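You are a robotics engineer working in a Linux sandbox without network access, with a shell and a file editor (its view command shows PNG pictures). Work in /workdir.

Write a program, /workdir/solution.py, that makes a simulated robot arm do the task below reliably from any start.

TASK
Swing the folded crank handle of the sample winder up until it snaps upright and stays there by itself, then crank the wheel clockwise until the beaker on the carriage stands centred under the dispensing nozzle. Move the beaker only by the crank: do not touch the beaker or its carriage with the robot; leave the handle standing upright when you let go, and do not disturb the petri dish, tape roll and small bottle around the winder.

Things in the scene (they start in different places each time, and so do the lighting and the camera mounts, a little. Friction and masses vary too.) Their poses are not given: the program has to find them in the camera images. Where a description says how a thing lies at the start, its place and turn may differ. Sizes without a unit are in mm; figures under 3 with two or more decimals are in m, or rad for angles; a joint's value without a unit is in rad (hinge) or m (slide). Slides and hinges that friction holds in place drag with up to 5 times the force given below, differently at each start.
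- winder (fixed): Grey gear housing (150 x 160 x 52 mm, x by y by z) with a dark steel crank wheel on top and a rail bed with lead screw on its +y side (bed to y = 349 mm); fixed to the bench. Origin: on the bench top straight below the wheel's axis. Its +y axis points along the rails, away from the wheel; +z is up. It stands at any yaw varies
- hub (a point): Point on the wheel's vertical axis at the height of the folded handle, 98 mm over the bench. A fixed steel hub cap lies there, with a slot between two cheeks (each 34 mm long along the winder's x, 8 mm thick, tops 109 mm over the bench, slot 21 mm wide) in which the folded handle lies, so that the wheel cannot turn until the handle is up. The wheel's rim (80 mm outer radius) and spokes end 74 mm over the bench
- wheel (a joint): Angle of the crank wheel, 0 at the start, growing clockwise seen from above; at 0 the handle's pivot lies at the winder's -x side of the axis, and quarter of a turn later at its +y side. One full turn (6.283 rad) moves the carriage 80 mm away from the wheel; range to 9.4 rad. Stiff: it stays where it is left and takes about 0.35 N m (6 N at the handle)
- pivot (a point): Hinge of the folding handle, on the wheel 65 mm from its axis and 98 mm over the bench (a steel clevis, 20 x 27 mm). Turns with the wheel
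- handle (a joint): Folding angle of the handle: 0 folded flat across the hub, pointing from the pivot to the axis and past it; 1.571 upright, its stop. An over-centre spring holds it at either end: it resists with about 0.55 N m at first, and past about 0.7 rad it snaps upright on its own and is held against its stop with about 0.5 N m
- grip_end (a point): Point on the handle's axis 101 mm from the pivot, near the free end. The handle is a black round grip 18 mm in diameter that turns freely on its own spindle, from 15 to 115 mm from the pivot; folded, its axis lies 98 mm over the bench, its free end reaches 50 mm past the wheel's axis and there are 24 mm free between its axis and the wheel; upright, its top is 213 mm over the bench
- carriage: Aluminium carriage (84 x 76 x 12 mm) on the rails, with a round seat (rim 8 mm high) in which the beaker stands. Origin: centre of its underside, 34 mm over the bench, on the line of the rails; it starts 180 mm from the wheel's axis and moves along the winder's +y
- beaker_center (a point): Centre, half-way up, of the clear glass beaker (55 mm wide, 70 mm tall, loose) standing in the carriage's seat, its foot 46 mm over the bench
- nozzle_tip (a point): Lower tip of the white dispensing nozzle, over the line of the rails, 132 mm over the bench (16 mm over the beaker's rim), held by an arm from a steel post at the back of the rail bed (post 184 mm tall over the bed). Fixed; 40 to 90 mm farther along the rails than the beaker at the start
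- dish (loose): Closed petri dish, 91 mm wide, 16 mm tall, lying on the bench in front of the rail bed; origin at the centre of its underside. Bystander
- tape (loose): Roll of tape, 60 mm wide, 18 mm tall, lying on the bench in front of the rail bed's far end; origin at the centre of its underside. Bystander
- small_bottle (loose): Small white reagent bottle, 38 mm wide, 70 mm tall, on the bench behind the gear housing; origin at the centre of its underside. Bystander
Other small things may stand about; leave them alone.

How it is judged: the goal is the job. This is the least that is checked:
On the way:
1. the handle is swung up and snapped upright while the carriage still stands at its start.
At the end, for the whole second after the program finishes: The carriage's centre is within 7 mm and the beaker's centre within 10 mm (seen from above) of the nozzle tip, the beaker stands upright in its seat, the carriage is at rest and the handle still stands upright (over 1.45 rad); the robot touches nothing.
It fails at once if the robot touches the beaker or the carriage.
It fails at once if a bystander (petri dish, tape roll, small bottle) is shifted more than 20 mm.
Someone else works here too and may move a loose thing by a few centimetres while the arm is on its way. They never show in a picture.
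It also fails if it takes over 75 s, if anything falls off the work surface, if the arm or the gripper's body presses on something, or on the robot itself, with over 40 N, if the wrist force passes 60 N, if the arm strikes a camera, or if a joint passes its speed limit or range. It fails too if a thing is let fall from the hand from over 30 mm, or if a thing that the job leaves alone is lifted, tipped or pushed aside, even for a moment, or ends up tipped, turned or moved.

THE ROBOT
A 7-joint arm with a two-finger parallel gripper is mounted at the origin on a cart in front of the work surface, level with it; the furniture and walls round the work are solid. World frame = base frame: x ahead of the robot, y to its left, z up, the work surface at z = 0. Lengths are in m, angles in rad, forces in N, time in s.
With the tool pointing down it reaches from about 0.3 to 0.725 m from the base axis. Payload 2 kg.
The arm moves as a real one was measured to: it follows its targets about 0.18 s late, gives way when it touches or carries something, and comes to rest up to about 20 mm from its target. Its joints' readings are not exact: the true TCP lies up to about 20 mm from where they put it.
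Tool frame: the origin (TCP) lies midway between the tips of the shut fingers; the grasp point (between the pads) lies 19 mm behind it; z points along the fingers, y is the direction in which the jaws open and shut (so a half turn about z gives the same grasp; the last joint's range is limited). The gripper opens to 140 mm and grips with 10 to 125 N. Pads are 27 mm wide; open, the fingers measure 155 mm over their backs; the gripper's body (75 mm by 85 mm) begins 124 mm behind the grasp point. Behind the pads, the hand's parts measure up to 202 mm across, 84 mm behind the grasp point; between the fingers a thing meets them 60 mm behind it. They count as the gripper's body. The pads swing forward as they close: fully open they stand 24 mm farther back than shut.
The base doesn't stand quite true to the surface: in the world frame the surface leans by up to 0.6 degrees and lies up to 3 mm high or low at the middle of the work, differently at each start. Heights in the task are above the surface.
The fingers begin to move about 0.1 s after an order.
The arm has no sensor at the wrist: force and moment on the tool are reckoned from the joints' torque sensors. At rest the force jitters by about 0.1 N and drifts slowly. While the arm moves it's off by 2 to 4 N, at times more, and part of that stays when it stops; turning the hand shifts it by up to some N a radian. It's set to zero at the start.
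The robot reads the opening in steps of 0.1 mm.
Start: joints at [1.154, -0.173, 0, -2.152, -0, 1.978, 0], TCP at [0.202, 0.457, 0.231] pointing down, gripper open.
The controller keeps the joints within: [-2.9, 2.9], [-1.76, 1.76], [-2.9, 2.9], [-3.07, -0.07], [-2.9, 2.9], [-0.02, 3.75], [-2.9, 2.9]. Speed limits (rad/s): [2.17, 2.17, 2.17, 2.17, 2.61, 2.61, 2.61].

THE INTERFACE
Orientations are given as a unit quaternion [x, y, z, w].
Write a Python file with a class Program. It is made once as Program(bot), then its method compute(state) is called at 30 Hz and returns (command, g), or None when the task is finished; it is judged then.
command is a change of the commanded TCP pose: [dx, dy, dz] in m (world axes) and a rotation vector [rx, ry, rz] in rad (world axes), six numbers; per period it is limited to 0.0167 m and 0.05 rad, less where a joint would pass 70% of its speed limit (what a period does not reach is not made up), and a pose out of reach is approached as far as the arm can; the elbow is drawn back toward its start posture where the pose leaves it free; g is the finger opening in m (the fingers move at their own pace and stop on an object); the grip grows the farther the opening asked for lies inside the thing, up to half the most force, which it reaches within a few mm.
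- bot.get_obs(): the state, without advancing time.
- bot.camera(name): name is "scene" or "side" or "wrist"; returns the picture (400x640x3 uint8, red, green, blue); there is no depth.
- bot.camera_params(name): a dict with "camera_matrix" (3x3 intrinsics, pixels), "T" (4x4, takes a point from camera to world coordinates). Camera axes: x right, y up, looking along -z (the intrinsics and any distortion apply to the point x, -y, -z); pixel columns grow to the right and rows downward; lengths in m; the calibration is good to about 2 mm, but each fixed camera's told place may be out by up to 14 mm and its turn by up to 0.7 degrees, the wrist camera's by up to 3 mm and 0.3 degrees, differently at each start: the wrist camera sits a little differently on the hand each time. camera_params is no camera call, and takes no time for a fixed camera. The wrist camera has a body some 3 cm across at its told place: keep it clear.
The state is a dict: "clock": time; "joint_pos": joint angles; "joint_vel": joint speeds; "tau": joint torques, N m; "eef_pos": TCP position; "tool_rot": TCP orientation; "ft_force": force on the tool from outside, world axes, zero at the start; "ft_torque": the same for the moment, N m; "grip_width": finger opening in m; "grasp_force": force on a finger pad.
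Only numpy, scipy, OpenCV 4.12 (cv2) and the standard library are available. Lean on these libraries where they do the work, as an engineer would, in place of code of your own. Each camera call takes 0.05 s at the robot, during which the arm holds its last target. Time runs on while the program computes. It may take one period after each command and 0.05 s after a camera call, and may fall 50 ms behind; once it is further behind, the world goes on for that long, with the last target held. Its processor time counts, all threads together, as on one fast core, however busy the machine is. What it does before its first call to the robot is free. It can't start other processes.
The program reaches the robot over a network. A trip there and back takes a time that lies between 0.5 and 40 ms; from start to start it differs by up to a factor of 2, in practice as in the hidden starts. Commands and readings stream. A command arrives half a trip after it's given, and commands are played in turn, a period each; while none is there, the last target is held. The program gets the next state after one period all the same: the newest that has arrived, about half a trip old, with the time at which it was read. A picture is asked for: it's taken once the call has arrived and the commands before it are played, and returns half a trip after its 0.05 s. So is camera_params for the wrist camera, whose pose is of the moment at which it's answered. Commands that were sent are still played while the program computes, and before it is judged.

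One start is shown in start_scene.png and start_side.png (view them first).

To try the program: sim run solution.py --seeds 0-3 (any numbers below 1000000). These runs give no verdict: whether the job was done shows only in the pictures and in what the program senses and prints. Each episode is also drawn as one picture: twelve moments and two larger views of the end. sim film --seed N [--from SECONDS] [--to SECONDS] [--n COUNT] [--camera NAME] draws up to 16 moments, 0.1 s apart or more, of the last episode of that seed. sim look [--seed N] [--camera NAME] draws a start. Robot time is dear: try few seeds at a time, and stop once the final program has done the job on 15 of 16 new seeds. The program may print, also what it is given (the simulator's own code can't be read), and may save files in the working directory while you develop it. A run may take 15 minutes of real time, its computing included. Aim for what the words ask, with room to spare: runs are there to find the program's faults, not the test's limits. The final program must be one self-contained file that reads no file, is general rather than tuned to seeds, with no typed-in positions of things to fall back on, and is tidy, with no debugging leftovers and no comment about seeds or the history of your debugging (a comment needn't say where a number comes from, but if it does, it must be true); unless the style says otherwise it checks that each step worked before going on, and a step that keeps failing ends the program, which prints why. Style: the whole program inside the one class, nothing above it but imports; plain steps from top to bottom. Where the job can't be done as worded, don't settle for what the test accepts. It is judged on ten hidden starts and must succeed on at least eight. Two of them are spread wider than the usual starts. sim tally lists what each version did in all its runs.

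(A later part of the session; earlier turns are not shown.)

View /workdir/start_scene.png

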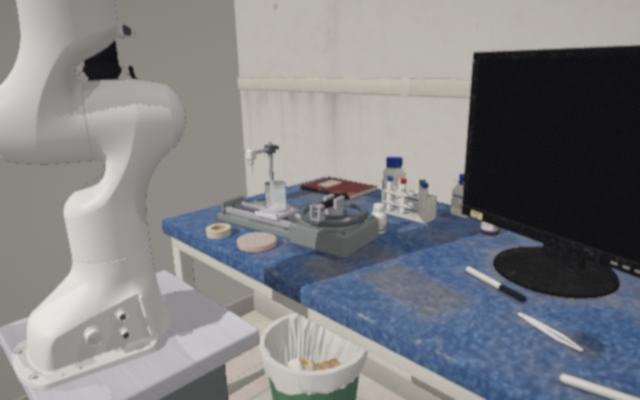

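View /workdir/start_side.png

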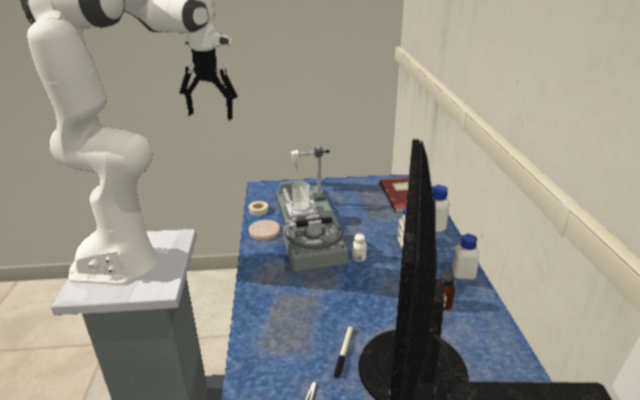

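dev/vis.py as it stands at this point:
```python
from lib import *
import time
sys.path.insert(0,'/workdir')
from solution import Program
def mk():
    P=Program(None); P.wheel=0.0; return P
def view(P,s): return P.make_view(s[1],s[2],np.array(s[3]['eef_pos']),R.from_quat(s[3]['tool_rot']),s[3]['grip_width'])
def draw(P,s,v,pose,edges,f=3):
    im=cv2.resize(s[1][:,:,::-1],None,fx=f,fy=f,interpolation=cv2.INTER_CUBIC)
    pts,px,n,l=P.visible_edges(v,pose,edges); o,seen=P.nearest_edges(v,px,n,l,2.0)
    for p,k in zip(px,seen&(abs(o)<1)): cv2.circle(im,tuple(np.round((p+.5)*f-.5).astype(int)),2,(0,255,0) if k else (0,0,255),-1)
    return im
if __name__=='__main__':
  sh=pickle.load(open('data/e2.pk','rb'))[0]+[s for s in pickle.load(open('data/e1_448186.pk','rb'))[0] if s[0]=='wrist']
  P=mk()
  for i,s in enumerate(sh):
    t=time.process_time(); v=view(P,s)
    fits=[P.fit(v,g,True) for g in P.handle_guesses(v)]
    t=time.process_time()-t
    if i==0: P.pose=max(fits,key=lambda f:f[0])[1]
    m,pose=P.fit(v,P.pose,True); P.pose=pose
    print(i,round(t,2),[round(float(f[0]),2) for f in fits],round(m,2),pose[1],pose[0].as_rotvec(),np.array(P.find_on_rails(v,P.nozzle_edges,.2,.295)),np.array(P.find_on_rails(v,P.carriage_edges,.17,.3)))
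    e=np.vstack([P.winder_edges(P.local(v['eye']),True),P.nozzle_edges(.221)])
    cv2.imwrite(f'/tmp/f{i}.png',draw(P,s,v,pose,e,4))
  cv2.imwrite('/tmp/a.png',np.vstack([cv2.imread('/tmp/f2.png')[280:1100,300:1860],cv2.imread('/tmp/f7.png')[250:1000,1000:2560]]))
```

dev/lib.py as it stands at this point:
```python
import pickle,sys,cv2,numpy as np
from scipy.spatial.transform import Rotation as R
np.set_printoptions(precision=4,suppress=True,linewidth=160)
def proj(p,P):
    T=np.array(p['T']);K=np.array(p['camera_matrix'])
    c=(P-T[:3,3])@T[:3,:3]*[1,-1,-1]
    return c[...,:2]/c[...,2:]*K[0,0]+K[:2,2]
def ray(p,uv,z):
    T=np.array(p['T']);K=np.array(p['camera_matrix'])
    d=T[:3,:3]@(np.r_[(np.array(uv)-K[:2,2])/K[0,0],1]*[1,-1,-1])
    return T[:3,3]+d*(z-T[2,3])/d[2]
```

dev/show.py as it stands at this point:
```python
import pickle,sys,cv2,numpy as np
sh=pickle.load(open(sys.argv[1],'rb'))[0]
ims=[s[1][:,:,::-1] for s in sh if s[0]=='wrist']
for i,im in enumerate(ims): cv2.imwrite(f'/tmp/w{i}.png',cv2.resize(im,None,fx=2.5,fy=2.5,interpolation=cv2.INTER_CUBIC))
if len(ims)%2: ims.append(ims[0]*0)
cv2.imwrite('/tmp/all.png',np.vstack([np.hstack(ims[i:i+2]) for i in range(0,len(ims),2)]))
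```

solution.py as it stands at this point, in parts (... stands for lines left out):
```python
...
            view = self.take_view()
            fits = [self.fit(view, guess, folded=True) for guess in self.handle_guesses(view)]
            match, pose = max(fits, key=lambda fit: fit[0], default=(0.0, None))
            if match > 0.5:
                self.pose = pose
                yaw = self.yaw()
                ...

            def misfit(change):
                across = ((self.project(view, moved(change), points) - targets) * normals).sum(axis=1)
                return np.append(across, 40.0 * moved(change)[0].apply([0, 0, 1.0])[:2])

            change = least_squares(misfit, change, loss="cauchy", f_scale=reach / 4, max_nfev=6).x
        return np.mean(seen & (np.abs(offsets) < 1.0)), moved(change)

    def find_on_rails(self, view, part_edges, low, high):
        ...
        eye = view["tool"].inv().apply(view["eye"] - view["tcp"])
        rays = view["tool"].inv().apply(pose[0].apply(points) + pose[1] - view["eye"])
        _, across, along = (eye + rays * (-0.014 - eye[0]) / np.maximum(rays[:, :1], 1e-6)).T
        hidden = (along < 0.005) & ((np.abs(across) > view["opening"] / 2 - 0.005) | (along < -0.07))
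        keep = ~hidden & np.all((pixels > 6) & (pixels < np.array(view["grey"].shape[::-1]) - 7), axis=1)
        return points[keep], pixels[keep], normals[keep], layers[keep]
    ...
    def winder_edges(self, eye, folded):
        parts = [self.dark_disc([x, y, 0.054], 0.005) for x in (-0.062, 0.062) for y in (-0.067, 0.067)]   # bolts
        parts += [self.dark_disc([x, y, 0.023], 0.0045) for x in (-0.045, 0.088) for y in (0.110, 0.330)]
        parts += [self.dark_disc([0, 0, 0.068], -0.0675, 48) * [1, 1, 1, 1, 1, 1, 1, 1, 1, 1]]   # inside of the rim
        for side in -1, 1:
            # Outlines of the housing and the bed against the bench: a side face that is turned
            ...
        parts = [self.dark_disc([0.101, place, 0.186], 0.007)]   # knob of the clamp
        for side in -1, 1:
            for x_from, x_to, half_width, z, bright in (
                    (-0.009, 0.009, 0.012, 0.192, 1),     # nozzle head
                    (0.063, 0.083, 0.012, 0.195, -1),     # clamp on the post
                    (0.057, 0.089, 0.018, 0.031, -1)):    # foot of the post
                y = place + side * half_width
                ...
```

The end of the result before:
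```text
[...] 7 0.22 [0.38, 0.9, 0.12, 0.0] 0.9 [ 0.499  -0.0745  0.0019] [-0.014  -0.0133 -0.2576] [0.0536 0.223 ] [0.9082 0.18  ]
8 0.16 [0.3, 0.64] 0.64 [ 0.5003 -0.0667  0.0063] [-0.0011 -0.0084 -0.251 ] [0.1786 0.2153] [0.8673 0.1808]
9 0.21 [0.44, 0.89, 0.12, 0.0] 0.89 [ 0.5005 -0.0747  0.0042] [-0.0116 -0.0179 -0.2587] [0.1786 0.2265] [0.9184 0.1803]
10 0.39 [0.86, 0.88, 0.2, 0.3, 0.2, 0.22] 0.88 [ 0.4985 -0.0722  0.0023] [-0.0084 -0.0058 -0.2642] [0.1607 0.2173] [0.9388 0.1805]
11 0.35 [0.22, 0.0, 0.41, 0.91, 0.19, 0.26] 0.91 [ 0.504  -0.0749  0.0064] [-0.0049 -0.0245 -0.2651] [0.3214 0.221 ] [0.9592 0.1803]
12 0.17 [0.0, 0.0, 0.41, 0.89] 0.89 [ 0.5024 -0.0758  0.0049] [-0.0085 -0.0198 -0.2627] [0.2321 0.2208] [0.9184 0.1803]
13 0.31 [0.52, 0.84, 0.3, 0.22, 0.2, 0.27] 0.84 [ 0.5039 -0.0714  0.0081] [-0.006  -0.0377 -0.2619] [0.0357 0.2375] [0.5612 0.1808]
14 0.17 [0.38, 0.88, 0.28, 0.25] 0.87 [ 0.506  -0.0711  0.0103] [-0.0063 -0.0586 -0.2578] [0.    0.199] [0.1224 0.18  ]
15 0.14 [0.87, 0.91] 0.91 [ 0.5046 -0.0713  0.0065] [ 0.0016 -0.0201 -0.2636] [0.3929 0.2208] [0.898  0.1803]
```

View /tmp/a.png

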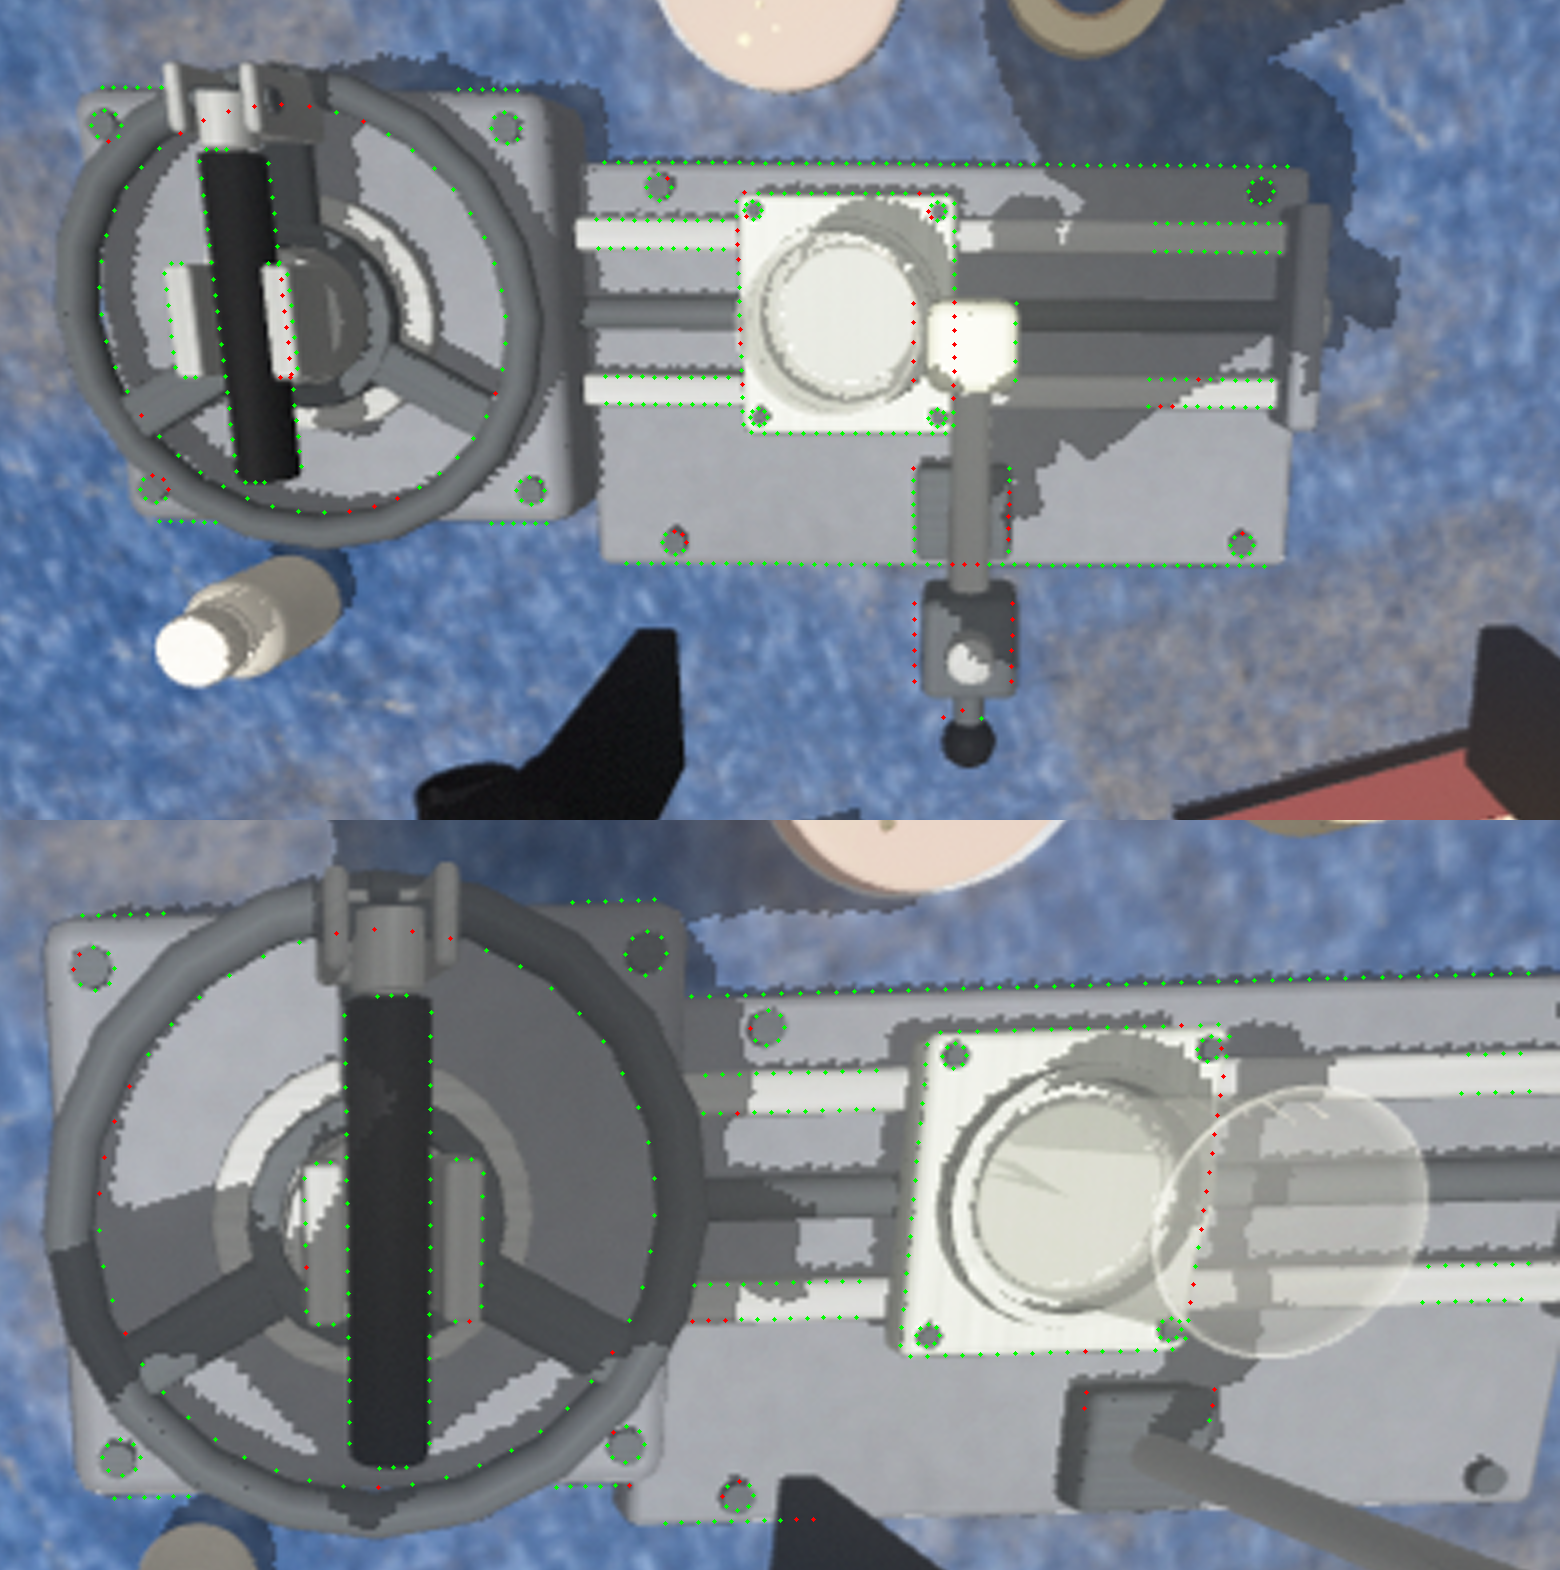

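```bash
cd /workdir; python3 - <<'E'
s=open('solution.py').read()
s=s.replace("return np.append(across, 40.0 * moved(change)[0].apply([0, 0, 1.0])[:2])","lean = moved(change)[0].apply([0, 0, 1.0])[:2]   # the winder stands nearly level\n                return np.append(across, np.tile(20.0 * lean, 15))")
s=s.replace("return np.mean(seen & (np.abs(offsets) < 1.0)), moved(change)","return np.sum(seen & (np.abs(offsets) < 1.0)) / max(len(seen), 0.7 * len(edges)), moved(change)")
s=s.replace("(along < -0.07)","(along < -0.11)")
s=s.replace("(-0.009, 0.009, 0.012, 0.192, 1)","(-0.008, 0.008, 0.011, 0.192, 1)").replace("(0.063, 0.083, 0.012, 0.195, -1)","(0.063, 0.083, 0.0118, 0.195, -1)")
s=s.replace("parts += [self.dark_disc([0, 0, 0.068], -0.0675, 48) * [1, 1, 1, 1, 1, 1, 1, 1, 1, 1]]   # inside of the rim","parts.append(self.dark_disc([0, 0, 0.068], -0.0675, 48))   # inside of the rim")
s=s.replace("if match > 0.5:","if match > 0.6:")
open('solution.py','w').write(s)
E
python3 dev/vis.py
cat > dev/tail.py <<'E'


Base = Program
class Program(Base):
    def __init__(s,bot):
        super().__init__(bot); s.log=[]; s.shots=[]
    def compute(s,st):
        r=super().compute(st)
        g=s.steps; names=[]
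        while g is not None and g.gi_frame is not None: names.append(g.gi_code.co_name); g=g.gi_yieldfrom
        s.log.append(dict(st=dict(st),ph=names,sent=s.sent_pos,goal=s.goal_pos,grot=s.goal_rot.as_quat(),trim=s.trim_pos,trot=s.trim_rot,wheel=s.wheel,pose=getattr(s,'pose',None),op=s.opening))
        if r is None:
            import pickle
            k=int(s.bot.camera_params('scene')['camera_matrix'][0][0]*1000); print('log',k)
            pickle.dump((s.shots,s.log),open(f'/workdir/data/r_{k}.pk','wb'))
        return r
    def make_view(s,pic,par,*a):
        s.shots.append(('wrist',pic,par,dict(s.state),getattr(s,'pose',None),s.wheel)); return Base.make_view(pic,par,*a)
    def look(s,*a,**k):
        v=super().look(*a,**k)
        print(f" t={s.state['clock']:.1f} look",round(s.m,2),s.pose[1].round(4),s.pose[0].as_rotvec().round(3),'tcp',(s.local(s.tcp)*1000).round(1))
        return v
    def fit(s,*a,**k):
        r=super().fit(*a,**k); s.m=r[0]; return r
E
cat > dev/go.sh <<'E'
cd /workdir; cat solution.py dev/tail.py > dev/logged.py; sim run dev/logged.py --seeds $1
E
cat > dev/pl.py <<'E'
from lib import *
sh,L=pickle.load(open(f'data/r_{sys.argv[1]}.pk','rb'))
t0,t1,k=float(sys.argv[2]),float(sys.argv[3]),int(sys.argv[4])
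for l in L[::k]:
    s=l['st']
    if not t0<=s['clock']<=t1 or l['pose'] is None: continue
    Ri=l['pose'][0].inv(); loc=lambda p:Ri.apply(p-l['pose'][1])*1000
    f=lambda v,n=6,d=1:' '.join(f'{x:{n}.{d}f}' for x in v)
    F=Ri.apply(s['ft_force']); w=l['wheel']; u=np.array([-np.cos(w),np.sin(w),0]); t=np.array([np.sin(w),np.cos(w),0]); p=loc(s['eef_pos'])
    e=Ri.apply((R.from_quat(s['tool_rot'])*R.from_quat(l['grot']).inv()).as_rotvec())
    print(f"{s['clock']:5.1f} {'/'.join(x[:9] for x in l['ph'][2:4]):19s} p",f(p),'| cmd-p',f(loc(l['sent'])-p,5),'| F',f(F,5),'| rot',f(e,6,3),f"| w {w:.2f} r {np.hypot(*p[:2]):.1f} Fr {F@u:5.1f} Ft {F@t:5.1f} g {s['grip_width']*1000:.1f} {s['grasp_force']:.0f}")
E
sh dev/go.sh 1
```

```text
0 0.29 [0.4, 0.92, 0.0, 0.14] 0.92 [ 0.503  -0.0772  0.0038] [-0.0039 -0.0177 -0.268 ] [0.6429 0.2213] [0.9592 0.1805]
1 0.19 [0.49, 0.87] 0.87 [ 0.5008 -0.0746  0.0041] [-0.0111 -0.0282 -0.2657] [0.7143 0.2223] [0.9082 0.1808]
2 0.43 [0.46, 0.89, 0.18, 0.16, 0.19, 0.16] 0.89 [ 0.5011 -0.0751  0.0054] [-0.0104 -0.0238 -0.2637] [0.9464 0.223 ] [0.9184 0.1803]
3 0.17 [0.42, 0.71] 0.71 [ 0.5022 -0.0632  0.0064] [ 0.0045 -0.0162 -0.2534] [0.8571 0.2215] [0.949 0.18 ]
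4 0.32 [0.4, 0.89, 0.18, 0.17] 0.89 [ 0.5008 -0.0764  0.0035] [-0.0099 -0.0184 -0.2651] [0.5    0.2233] [0.949  0.1805]
5 0.37 [0.15, 0.0, 0.39, 0.92, 0.17, 0.14] 0.92 [ 0.4996 -0.0786  0.0015] [-0.0161 -0.0155 -0.2647] [0.3929 0.225 ] [0.9286 0.1798]
6 0.24 [0.38, 0.91, 0.13, 0.0] 0.91 [ 0.499  -0.0753  0.0019] [-0.0154 -0.0113 -0.2592] [0.0893 0.2178] [0.9082 0.1798]
7 0.24 [0.37, 0.9, 0.09, 0.0] 0.9 [ 0.4989 -0.0744  0.0019] [-0.0136 -0.0123 -0.2577] [0.0536 0.223 ] [0.9082 0.18  ]
8 0.18 [0.33, 0.65] 0.65 [ 0.5003 -0.0666  0.0062] [-0.001  -0.0076 -0.2511] [0.1786 0.2153] [0.8673 0.1808]
9 0.22 [0.45, 0.89, 0.15, 0.0] 0.89 [ 0.5004 -0.0747  0.0042] [-0.0112 -0.0164 -0.2589] [0.1786 0.223 ] [0.9184 0.1803]
10 0.39 [0.32, 0.88, 0.19, 0.14, 0.18, 0.21] 0.88 [ 0.4985 -0.0721  0.0022] [-0.0078 -0.0049 -0.2642] [0.625  0.2235] [0.9388 0.1805]
11 0.35 [0.24, 0.0, 0.42, 0.91, 0.2, 0.25] 0.91 [ 0.5038 -0.0749  0.0064] [-0.0047 -0.0208 -0.2654] [0.6964 0.2218] [0.9592 0.1803]
12 0.2 [0.0, 0.0, 0.41, 0.89] 0.89 [ 0.5023 -0.0759  0.0049] [-0.0088 -0.0183 -0.2628] [0.375  0.2233] [0.9286 0.1805]
13 0.35 [0.34, 0.84, 0.14, 0.27, 0.17, 0.19] 0.84 [ 0.5035 -0.0715  0.0079] [-0.007  -0.0311 -0.2627] [0.1429 0.291 ] [0.5612 0.1808]
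14 0.2 [0.15, 0.47, 0.12, 0.21] 0.47 [ 0.5058 -0.0721  0.009 ] [-0.0129 -0.046  -0.2601] [0.0714 0.242 ] [0.2755 0.2523]
15 0.14 [0.36, 0.92] 0.91 [ 0.5044 -0.0714  0.0069] [-0.0005 -0.0169 -0.2645] [0.3571 0.2213] [0.898  0.1803]
seed 1: ran (30.76 s, 0.68 s of it while the program computed)
  peaks (forces smoothed over 0.04 s; joint_speed as a share of its limit): {'wrist_N': 11.57, 'joint_speed': 0.35}
  printed:
    Winder at [ 0.501 -0.076  0.005], yaw -0.27, match 0.91.
     t=5.3 look 0.9 [ 0.5015 -0.0744  0.0058] [-0.005 -0.021 -0.265] tcp [ 34.3 240.4 286.8]
    Nozzle 222.5 mm from the axis, match 0.80.
     t=8.5 look 0.92 [ 0.4987 -0.075   0.0013] [-0.011 -0.008 -0.259] tcp [ 40.5   1.5 171.3]
     t=10.0 look 0.89 [ 0.4988 -0.0736  0.0026] [-0.014 -0.011 -0.257] tcp [ 38.4  -0.7 117.4]
     t=11.7 look 0.74 [ 0.4985 -0.0728  0.0026] [-0.015 -0.012 -0.255] tcp [39.4  0.5 80.5]
    The winder does not fit the picture, match 0.32.
     t=18.2 look 0.32 [ 0.4985 -0.0728  0.0026] [-0.015 -0.012 -0.255] tcp [-6.650e+01  1.000e-01  1.608e+02]
    The handle stands upright by itself.
     t=29.2 look 0.9 [ 0.5017 -0.0747  0.0054] [-0.006 -0.016 -0.265] tcp [ 26.9 224.3 280.3]
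    Carriage +0.5 mm from the nozzle, match 0.97.
    Done after 29.2 s.
    log 448186
seed 1 drawn, picture: /workdir/pics/film_4_1.png
1 run
```

View /workdir/pics/film_4_1.png

```bash
cd /workdir; python3 dev/pl.py 448186 10 28 6; python3 dev/show.py data/r_448186.pk
```

View /tmp/all.png

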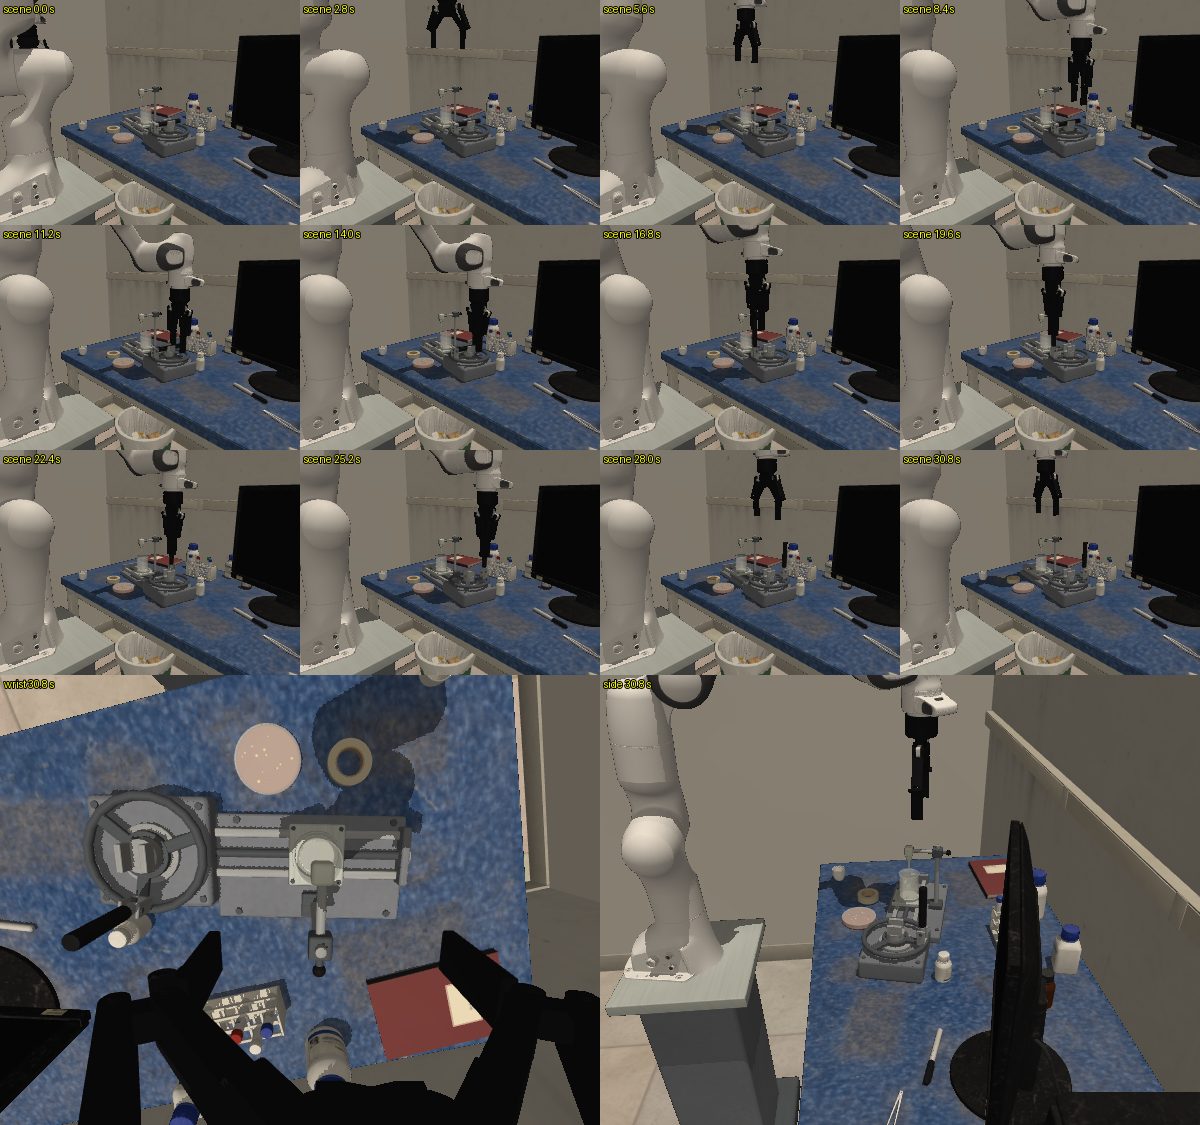

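```text
 10.2 grasp_fol/move      p   38.4   -0.6  117.4 | cmd-p   3.8  -0.9   1.7 | F  -3.5   0.1   0.6 | rot  0.006  0.003 -0.006 | w 0.00 r 38.4 Fr   3.5 Ft   0.1 g 56.0 0
 10.4 grasp_fol/move      p   38.8   -0.5  117.5 | cmd-p   3.3  -0.5 -10.0 | F  -3.4  -0.1   0.8 | rot  0.007  0.003 -0.007 | w 0.00 r 38.8 Fr   3.4 Ft  -0.1 g 56.0 0
 10.6 grasp_fol/move      p   39.8    0.0  113.5 | cmd-p   2.1  -0.4 -21.1 | F  -1.9   0.8   0.4 | rot  0.009 -0.002 -0.007 | w 0.00 r 39.8 Fr   1.9 Ft   0.8 g 56.0 0
 10.8 grasp_fol/move      p   39.1    0.6   98.9 | cmd-p   2.7  -0.4 -16.7 | F  -1.5   0.2   0.6 | rot  0.008 -0.003 -0.006 | w 0.00 r 39.1 Fr   1.5 Ft   0.2 g 56.0 0
 11.0 grasp_fol/move      p   38.4    0.9   84.7 | cmd-p   3.4  -0.8  -3.3 | F  -1.8   1.2  -0.3 | rot  0.006 -0.000 -0.004 | w 0.00 r 38.4 Fr   1.8 Ft   1.2 g 56.0 0
 11.2 grasp_fol/move      p   38.3    1.0   80.6 | cmd-p   3.4  -1.2   0.2 | F  -2.1   1.1  -0.4 | rot  0.006  0.002 -0.004 | w 0.00 r 38.3 Fr   2.1 Ft   1.1 g 56.0 0
 11.4 grasp_fol/move      p   38.6    1.1   80.7 | cmd-p   2.8  -1.8  -0.6 | F  -1.9   1.0  -0.4 | rot  0.006  0.001 -0.004 | w 0.00 r 38.6 Fr   1.9 Ft   1.0 g 56.0 0
 11.6 grasp_fol/move      p   38.7    1.3   80.7 | cmd-p   2.3  -2.6  -1.5 | F  -1.8   0.9  -0.4 | rot  0.007  0.000 -0.004 | w 0.00 r 38.8 Fr   1.8 Ft   0.9 g 56.0 0
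 11.9 grasp_fol/move      p   39.1    0.0   79.9 | cmd-p   1.9  -1.6  -1.0 | F  -1.8   0.3  -0.9 | rot  0.006  0.001 -0.003 | w 0.00 r 39.1 Fr   1.8 Ft   0.3 g 56.0 0
 12.1 grasp_fol/move      p   38.9    0.2   79.5 | cmd-p   2.0  -1.7  -0.6 | F  -1.5  -0.1  -0.4 | rot  0.005  0.001 -0.001 | w 0.00 r 38.9 Fr   1.5 Ft  -0.1 g 56.0 0
 12.3 grasp_fol/move      p   38.7    0.9   79.2 | cmd-p   2.0  -2.6  -0.4 | F  -1.7  -0.1  -0.2 | rot  0.005  0.001  0.001 | w 0.00 r 38.7 Fr   1.7 Ft  -0.1 g 56.0 0
 12.5 grasp_fol/move      p   38.6    0.5   79.0 | cmd-p   1.7  -2.6  -0.2 | F  -2.1   0.0   0.6 | rot  0.004  0.001  0.002 | w 0.00 r 38.6 Fr   2.1 Ft   0.0 g 56.0 0
 12.7 grasp_fol/set_openi p   38.4    0.0   78.7 | cmd-p   1.7  -2.2   0.1 | F  -2.5   0.4   0.9 | rot  0.003  0.001  0.003 | w 0.00 r 38.4 Fr   2.5 Ft   0.4 g 56.0 0
 12.9 grasp_fol/set_openi p   38.3   -0.1   78.6 | cmd-p   1.9  -2.1   0.2 | F  -2.5   0.4   0.8 | rot  0.002  0.001  0.004 | w 0.00 r 38.3 Fr   2.5 Ft   0.4 g 31.6 0
 13.1 grasp_fol/set_openi p   38.5    2.3   78.7 | cmd-p   1.7  -4.5   0.2 | F  -3.2   1.8   1.9 | rot  0.001 -0.001  0.011 | w 0.00 r 38.5 Fr   3.2 Ft   1.8 g 16.8 23
 13.3 swing_han           p   38.4    2.6   78.7 | cmd-p   2.2  -2.4   1.8 | F  -2.8  -0.1   2.1 | rot  0.001 -0.001  0.011 | w 0.00 r 38.5 Fr   2.8 Ft  -0.1 g 16.8 23
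 13.5 swing_han           p   38.4    2.6   78.7 | cmd-p   1.9  -2.4   7.5 | F  -2.6   0.2   2.3 | rot  0.002 -0.001  0.011 | w 0.00 r 38.5 Fr   2.6 Ft   0.2 g 16.8 23
 13.7 swing_han           p   38.5    2.6   78.8 | cmd-p   0.8  -2.4  16.0 | F  -2.9   0.0  -0.0 | rot  0.002 -0.001  0.011 | w 0.00 r 38.6 Fr   2.9 Ft   0.0 g 16.8 23
 13.9 swing_han           p   38.8    2.7   79.4 | cmd-p  -1.9  -2.5  26.5 | F  -4.4   0.2  -4.8 | rot  0.002 -0.002  0.011 | w 0.00 r 38.9 Fr   4.4 Ft   0.2 g 16.8 22
 14.1 swing_han           p   38.8    2.7   81.8 | cmd-p  -6.2  -2.5  36.7 | F  -3.0   0.4  -8.0 | rot  0.003 -0.003  0.011 | w 0.00 r 38.8 Fr   3.0 Ft   0.4 g 16.8 22
 14.3 swing_han           p   38.2    2.6   91.2 | cmd-p -12.4  -2.4  40.5 | F  -3.1   0.3  -9.1 | rot  0.004 -0.007  0.010 | w 0.00 r 38.3 Fr   3.1 Ft   0.3 g 16.8 22
 14.5 swing_han           p   35.5    2.4  106.7 | cmd-p -18.7  -2.2  37.7 | F  -3.2   0.1  -8.9 | rot  0.005 -0.011  0.010 | w 0.00 r 35.6 Fr   3.2 Ft   0.1 g 16.8 22
 14.7 swing_han           p   29.9    2.2  123.0 | cmd-p -24.3  -2.0  32.9 | F  -0.8   0.1  -6.3 | rot  0.007 -0.014  0.011 | w 0.00 r 30.0 Fr   0.8 Ft   0.1 g 16.8 22
 14.9 swing_han           p   21.9    2.0  138.1 | cmd-p -28.9  -1.8  27.2 | F  -3.1   0.7  -5.0 | rot  0.008 -0.019  0.013 | w 0.00 r 22.0 Fr   3.1 Ft   0.7 g 16.8 22
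 15.1 swing_han           p   11.4    1.9  151.8 | cmd-p -31.5  -1.7  20.6 | F  -1.7  -3.4  -2.6 | rot  0.009 -0.023  0.016 | w 0.00 r 11.5 Fr   1.7 Ft  -3.4 g 16.8 22
 15.3 swing_han           p   -0.8    1.8  163.1 | cmd-p -32.1  -1.6  14.0 | F  -1.0  -1.0  -3.7 | rot  0.010 -0.027  0.019 | w 0.00 r 2.0 Fr   1.0 Ft  -1.0 g 16.8 22
 15.5 swing_han           p  -13.2    1.8  171.5 | cmd-p -31.0  -1.6   8.4 | F  -1.2  -2.1  -1.4 | rot  0.011 -0.031  0.022 | w 0.00 r 13.3 Fr   1.2 Ft  -2.1 g 16.8 23
 15.7 swing_han           p  -25.1    1.7  177.3 | cmd-p -28.3  -1.6   3.8 | F  -2.7  -1.6   0.0 | rot  0.011 -0.033  0.026 | w 0.00 r 25.2 Fr   2.7 Ft  -1.6 g 16.8 23
 15.9 swing_han           p  -35.7    1.7  180.8 | cmd-p -24.0  -1.5   0.6 | F  -4.4  -0.8   0.4 | rot  0.011 -0.035  0.029 | w 0.00 r 35.7 Fr   4.4 Ft  -0.8 g 16.8 23
 16.1 swing_han           p  -43.8    1.7  182.7 | cmd-p -18.5  -1.5  -1.3 | F  -3.6  -2.4   2.8 | rot  0.011 -0.035  0.030 | w 0.00 r 43.9 Fr   3.6 Ft  -2.4 g 16.8 23
 16.3 swing_han/wait      p  -48.7    1.7  183.5 | cmd-p -13.7  -1.5  -2.0 | F  -4.3  -1.2   3.2 | rot  0.011 -0.036  0.031 | w 0.00 r 48.7 Fr   4.3 Ft  -1.2 g 16.8 23
 16.5 swing_han/wait      p  -50.1    1.7  183.7 | cmd-p -12.3  -1.5  -2.2 | F  -4.3  -1.9   3.4 | rot  0.011 -0.036  0.031 | w 0.00 r 50.1 Fr   4.3 Ft  -1.9 g 16.8 23
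 16.7 set_openi/wait      p  -50.1    1.7  183.7 | cmd-p -12.2  -1.5  -2.2 | F  -4.0  -1.7   2.9 | rot  0.011 -0.036  0.031 | w 0.00 r 50.2 Fr   4.0 Ft  -1.7 g 17.7 8
 16.9 set_openi/wait      p  -54.4    2.0  180.0 | cmd-p  -8.0  -1.8   1.4 | F  -3.4  -0.2  -0.1 | rot  0.009 -0.027  0.031 | w 0.00 r 54.4 Fr   3.4 Ft  -0.2 g 55.9 0
 17.1 grasp_upr/move      p  -55.3    2.2  179.2 | cmd-p  -7.2  -2.3  -0.7 | F  -3.5  -0.3   0.5 | rot  0.008 -0.025  0.031 | w 0.00 r 55.3 Fr   3.5 Ft  -0.3 g 56.0 0
 17.3 grasp_upr/move      p  -56.2    2.0  178.3 | cmd-p  -6.5  -3.7 -13.6 | F  -2.8  -0.3   0.6 | rot  0.008 -0.023  0.031 | w 0.00 r 56.3 Fr   2.8 Ft  -0.3 g 56.0 0
 17.5 grasp_upr/move      p  -63.9    1.0  170.3 | cmd-p   1.1  -3.2 -10.5 | F  -2.3  -0.2   0.4 | rot  0.006 -0.007  0.031 | w 0.00 r 63.9 Fr   2.3 Ft  -0.2 g 56.0 0
 17.7 grasp_upr/move      p  -67.4    0.3  162.1 | cmd-p   4.9  -2.5  -2.7 | F  -3.4   1.5  -0.6 | rot  0.005 -0.000  0.030 | w 0.00 r 67.4 Fr   3.4 Ft   1.5 g 56.0 0
 17.9 grasp_upr/move      p  -67.3    0.1  161.1 | cmd-p   6.0  -2.4  -2.3 | F  -3.4   2.0   0.5 | rot  0.005  0.000  0.028 | w 0.00 r 67.3 Fr   3.4 Ft   2.0 g 56.0 0
 18.1 grasp_upr/move      p  -66.7    0.0  161.0 | cmd-p   6.3  -2.4  -2.7 | F  -3.5   1.4   0.5 | rot  0.005 -0.001  0.019 | w 0.00 r 66.7 Fr   3.5 Ft   1.4 g 56.0 0
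 18.4 grasp_upr/set_openi p  -66.2    0.1  159.7 | cmd-p   6.0  -2.5  -1.5 | F  -3.7   0.4   1.1 | rot  0.005 -0.001  0.008 | w 0.00 r 66.2 Fr   3.7 Ft   0.4 g 55.1 0
 18.6 grasp_upr/set_openi p  -65.8    0.8  159.8 | cmd-p   5.6  -3.1  -1.5 | F  -5.8   0.5   4.6 | rot  0.005 -0.002  0.007 | w 0.00 r 65.9 Fr   5.8 Ft   0.5 g 16.4 63
 18.8 crank               p  -65.8    0.8  159.7 | cmd-p   4.5  -0.6  -1.8 | F  -5.4   0.4   4.2 | rot  0.004 -0.002  0.007 | w 0.00 r 65.9 Fr   5.4 Ft   0.4 g 16.4 63
 19.0 crank               p  -65.9    1.0  159.8 | cmd-p   4.3   5.4  -1.8 | F  -5.0  -1.7   4.2 | rot  0.003 -0.002  0.006 | w 0.00 r 65.9 Fr   5.0 Ft  -1.7 g 16.4 63
 19.2 crank               p  -65.9    1.4  159.8 | cmd-p   5.1  15.4  -1.8 | F  -4.1  -4.8   4.1 | rot -0.002 -0.003  0.003 | w 0.01 r 65.9 Fr   4.1 Ft  -4.9 g 16.6 62
 19.4 crank               p  -66.1    3.6  159.8 | cmd-p   8.8  28.2  -1.9 | F  -1.0  -6.7   1.3 | rot -0.008 -0.004 -0.002 | w 0.04 r 66.2 Fr   0.8 Ft  -6.7 g 16.6 62
 19.6 crank               p  -65.2   11.8  160.0 | cmd-p  15.0  33.8  -2.0 | F  -3.5  -6.8   2.5 | rot -0.013 -0.007 -0.004 | w 0.17 r 66.3 Fr   2.3 Ft  -7.3 g 16.6 62
 19.8 crank               p  -61.8   24.5  160.1 | cmd-p  22.3  32.1  -2.1 | F  -6.3  -6.9   3.2 | rot -0.017 -0.008 -0.002 | w 0.37 r 66.5 Fr   3.4 Ft  -8.7 g 16.6 63
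 20.0 crank               p  -54.9   37.9  160.2 | cmd-p  27.6  25.1  -2.2 | F  -8.3  -4.2   4.7 | rot -0.015 -0.007  0.001 | w 0.60 r 66.7 Fr   4.4 Ft  -8.2 g 16.6 63
 20.2 crank               p  -45.2   49.4  160.1 | cmd-p  28.6  16.8  -2.1 | F -10.1  -2.6   5.4 | rot -0.010 -0.007  0.004 | w 0.83 r 66.9 Fr   4.9 Ft  -9.2 g 16.4 63
 20.4 crank               p  -34.6   57.3  160.0 | cmd-p  26.7  10.3  -2.0 | F  -9.3   0.6   3.8 | rot -0.005 -0.006  0.006 | w 1.03 r 67.0 Fr   5.3 Ft  -7.7 g 16.4 63
 20.6 crank               p  -25.3   62.1  159.9 | cmd-p  24.8   6.5  -1.9 | F  -8.3  -1.1   6.1 | rot -0.003 -0.006  0.007 | w 1.19 r 67.0 Fr   2.1 Ft  -8.1 g 16.4 63
 20.8 crank               p  -17.1   64.9  159.8 | cmd-p  23.9   3.9  -1.8 | F  -9.0  -1.4   6.3 | rot -0.001 -0.005  0.007 | w 1.32 r 67.1 Fr   0.8 Ft  -9.1 g 16.4 63
 21.0 crank               p   -9.7   66.4  159.7 | cmd-p  24.4   2.1  -1.7 | F  -8.3  -0.6   5.4 | rot -0.000 -0.004  0.006 | w 1.44 r 67.1 Fr   0.6 Ft  -8.3 g 16.4 63
 21.2 crank               p   -2.3   67.0  159.6 | cmd-p  25.4   0.1  -1.6 | F  -7.2  -0.6   4.3 | rot  0.001 -0.003  0.003 | w 1.55 r 67.0 Fr  -0.4 Ft  -7.3 g 16.4 63
 21.4 crank               p    5.7   66.7  159.4 | cmd-p  26.4  -1.9  -1.5 | F  -8.9   0.5   5.1 | rot  0.002 -0.002 -0.002 | w 1.67 r 66.9 Fr  -0.4 Ft  -8.9 g 16.4 63
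 21.6 crank               p   14.1   65.3  159.3 | cmd-p  27.1  -4.4  -1.3 | F  -8.8   0.1   4.9 | rot  0.003 -0.000 -0.009 | w 1.80 r 66.8 Fr  -1.9 Ft  -8.6 g 16.4 63
 21.8 crank               p   22.4   62.7  159.1 | cmd-p  27.4  -7.1  -1.1 | F  -8.9   1.6   5.4 | rot  0.004  0.001 -0.018 | w 1.93 r 66.6 Fr  -1.6 Ft  -8.9 g 16.4 62
 22.0 crank               p   30.3   59.1  158.9 | cmd-p  27.4 -10.3  -1.0 | F  -9.6   0.3   3.4 | rot  0.004  0.003 -0.025 | w 2.06 r 66.4 Fr  -4.3 Ft  -8.6 g 16.4 63
 22.2 crank               p   37.9   54.2  158.8 | cmd-p  26.9 -13.5  -0.8 | F  -9.5   0.8   4.2 | rot  0.004  0.004 -0.023 | w 2.20 r 66.1 Fr  -4.9 Ft  -8.2 g 16.4 63
 22.4 crank               p   45.0   48.0  158.6 | cmd-p  25.5 -16.4  -0.6 | F  -9.9   2.1   4.3 | rot  0.004  0.004 -0.018 | w 2.34 r 65.8 Fr  -5.4 Ft  -8.6 g 16.4 63
 22.6 crank               p   51.4   40.6  158.4 | cmd-p  23.3 -19.0  -0.4 | F -10.9   3.5   5.3 | rot  0.003  0.003 -0.013 | w 2.49 r 65.5 Fr  -6.5 Ft  -9.3 g 16.4 62
 22.8 crank               p   56.6   32.5  158.2 | cmd-p  21.0 -21.0  -0.3 | F  -8.4   4.0   4.9 | rot  0.003  0.002 -0.009 | w 2.64 r 65.3 Fr  -5.4 Ft  -7.6 g 16.4 63
 23.0 crank               p   60.4   24.1  158.1 | cmd-p  18.6 -22.8  -0.1 | F -10.0   6.1   5.2 | rot  0.002  0.001 -0.006 | w 2.78 r 65.0 Fr  -7.1 Ft  -9.3 g 16.4 63
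 23.2 crank               p   63.0   15.4  157.9 | cmd-p  16.0 -23.1   0.0 | F  -7.2   6.6   4.0 | rot  0.002  0.001 -0.004 | w 2.92 r 64.8 Fr  -5.5 Ft  -8.0 g 16.4 63
 23.4 crank               p   64.3    7.1  157.8 | cmd-p  14.1 -20.2   0.1 | F  -6.9   6.3   3.5 | rot  0.002  0.000 -0.002 | w 3.05 r 64.7 Fr  -6.3 Ft  -6.9 g 16.4 62
 23.6 crank               p   64.8    1.9  157.7 | cmd-p  13.0 -19.0   0.2 | F  -8.6   7.0   5.2 | rot  0.001  0.001 -0.001 | w 3.12 r 64.8 Fr  -8.5 Ft  -7.1 g 16.4 63
 23.8 crank               p   64.8   -0.8  157.7 | cmd-p  12.2 -20.2   0.3 | F  -7.9   6.9   6.0 | rot  0.001  0.002 -0.000 | w 3.17 r 64.8 Fr  -8.1 Ft  -6.7 g 16.4 63
 24.0 crank               p   64.7   -3.5  157.6 | cmd-p  11.3 -21.3   0.4 | F  -9.2   7.6   6.1 | rot  0.002  0.003  0.001 | w 3.21 r 64.8 Fr  -9.7 Ft  -7.0 g 16.4 63
 24.2 crank               p   64.5   -6.6  157.6 | cmd-p  10.2 -21.6   0.4 | F -10.1   7.5   6.3 | rot  0.002  0.004  0.001 | w 3.25 r 64.9 Fr -10.9 Ft  -6.3 g 16.4 63
 24.4 crank               p   64.3   -9.2  157.5 | cmd-p   8.9 -21.5   0.4 | F -10.9   7.9   6.0 | rot  0.002  0.006  0.001 | w 3.29 r 64.9 Fr -12.0 Ft  -6.2 g 16.4 63
 24.6 crank/relax         p   64.0  -11.1  157.5 | cmd-p   7.7 -20.6   0.3 | F -10.5   8.4   5.4 | rot  0.003  0.007  0.001 | w 3.32 r 65.0 Fr -11.8 Ft  -6.3 g 16.4 63
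 24.8 crank/relax         p   63.8  -12.2  157.5 | cmd-p   5.1  -2.1  -1.7 | F -10.8   8.0   5.6 | rot  0.003  0.007  0.000 | w 3.32 r 65.0 Fr -12.0 Ft  -6.0 g 16.4 63
 25.0 crank/relax         p   63.6  -11.5  157.5 | cmd-p   5.1  -2.0  -1.7 | F  -8.8   2.3   5.8 | rot  0.003  0.008  0.002 | w 3.32 r 64.7 Fr  -9.1 Ft  -0.7 g 16.4 63
 25.2 crank/relax         p   63.5  -11.4  157.5 | cmd-p   5.2  -2.0  -1.7 | F  -8.1   2.5   5.5 | rot  0.002  0.008  0.003 | w 3.32 r 64.6 Fr  -8.4 Ft  -1.0 g 16.4 63
 25.4 back_off/set_openi  p   63.4  -11.4  157.5 | cmd-p   5.3  -2.0  -1.7 | F  -6.8   2.5   1.3 | rot  0.001  0.008  0.003 | w 3.32 r 64.5 Fr  -7.1 Ft  -1.2 g 17.4 27
 25.6 back_off/set_openi  p   65.8  -11.2  156.4 | cmd-p   3.0  -2.3  -0.6 | F  -2.8   1.7  -0.5 | rot  0.002 -0.001  0.004 | w 3.32 r 66.7 Fr  -3.0 Ft  -1.2 g 55.9 0
 25.8 back_off/move       p   66.0  -11.1  156.4 | cmd-p   2.8  -2.3   1.6 | F  -2.6   1.9  -0.3 | rot  0.002 -0.002  0.004 | w 3.32 r 66.9 Fr  -2.9 Ft  -1.4 g 56.0 0
 26.0 back_off/move       p   66.0  -11.1  156.4 | cmd-p   3.3  -2.5  16.9 | F  -2.5   2.0  -0.4 | rot  0.002 -0.002  0.004 | w 3.32 r 67.0 Fr  -2.9 Ft  -1.5 g 56.0 0
 26.2 back_off/move       p   68.7  -10.9  160.4 | cmd-p   1.3  -3.1  38.0 | F  -3.0   2.7  -2.2 | rot  0.003 -0.010  0.003 | w 3.32 r 69.6 Fr  -3.4 Ft  -2.1 g 56.0 0
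 26.4 back_off/move       p   74.3  -10.8  180.9 | cmd-p  -3.4  -3.6  46.5 | F  -2.5  -0.4  -1.2 | rot  0.004 -0.024  0.003 | w 3.32 r 75.1 Fr  -2.4 Ft   0.9 g 56.0 0
 26.6 back_off/move       p   75.2  -11.3  212.1 | cmd-p  -3.5  -3.5  42.3 | F  -2.7   0.6  -0.2 | rot  0.005 -0.028  0.002 | w 3.32 r 76.1 Fr  -2.8 Ft  -0.1 g 56.0 0
 26.8 back_off/move       p   75.6  -11.8  242.2 | cmd-p  -3.3  -3.2  31.5 | F  -2.9   0.5   0.5 | rot  0.005 -0.030  0.001 | w 3.32 r 76.5 Fr  -2.9 Ft   0.0 g 56.0 0
 27.0 back_off/wait       p   76.4  -12.1  264.1 | cmd-p  -4.0  -3.0  15.5 | F  -3.1   1.3  -1.0 | rot  0.005 -0.032  0.001 | w 3.32 r 77.4 Fr  -3.3 Ft  -0.8 g 56.0 0
 27.2 measure_c/look_from p   77.7  -12.1  273.5 | cmd-p  -5.3  -2.5   6.0 | F  -2.3  -0.6  -1.2 | rot  0.005 -0.034  0.000 | w 3.32 r 78.6 Fr  -2.2 Ft   1.1 g 56.0 0
 27.4 measure_c/look_from p   77.4  -11.7  273.9 | cmd-p  -8.7  19.8   6.0 | F  -2.4  -0.5  -1.4 | rot  0.005 -0.033  0.001 | w 3.32 r 78.3 Fr  -2.2 Ft   1.0 g 72.2 0
 27.6 measure_c/look_from p   75.7    1.1  273.9 | cmd-p -14.5  53.6   6.7 | F  -2.4  -1.7   0.1 | rot  0.006 -0.032  0.013 | w 3.32 r 75.7 Fr  -2.0 Ft   2.2 g 122.1 0
 27.8 measure_c/look_from p   69.1   44.2  274.4 | cmd-p -17.1  68.1   7.1 | F  -2.3  -0.9  -0.6 | rot  0.009 -0.031  0.016 | w 3.32 r 82.0 Fr  -2.1 Ft   1.3 g 139.9 0
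```

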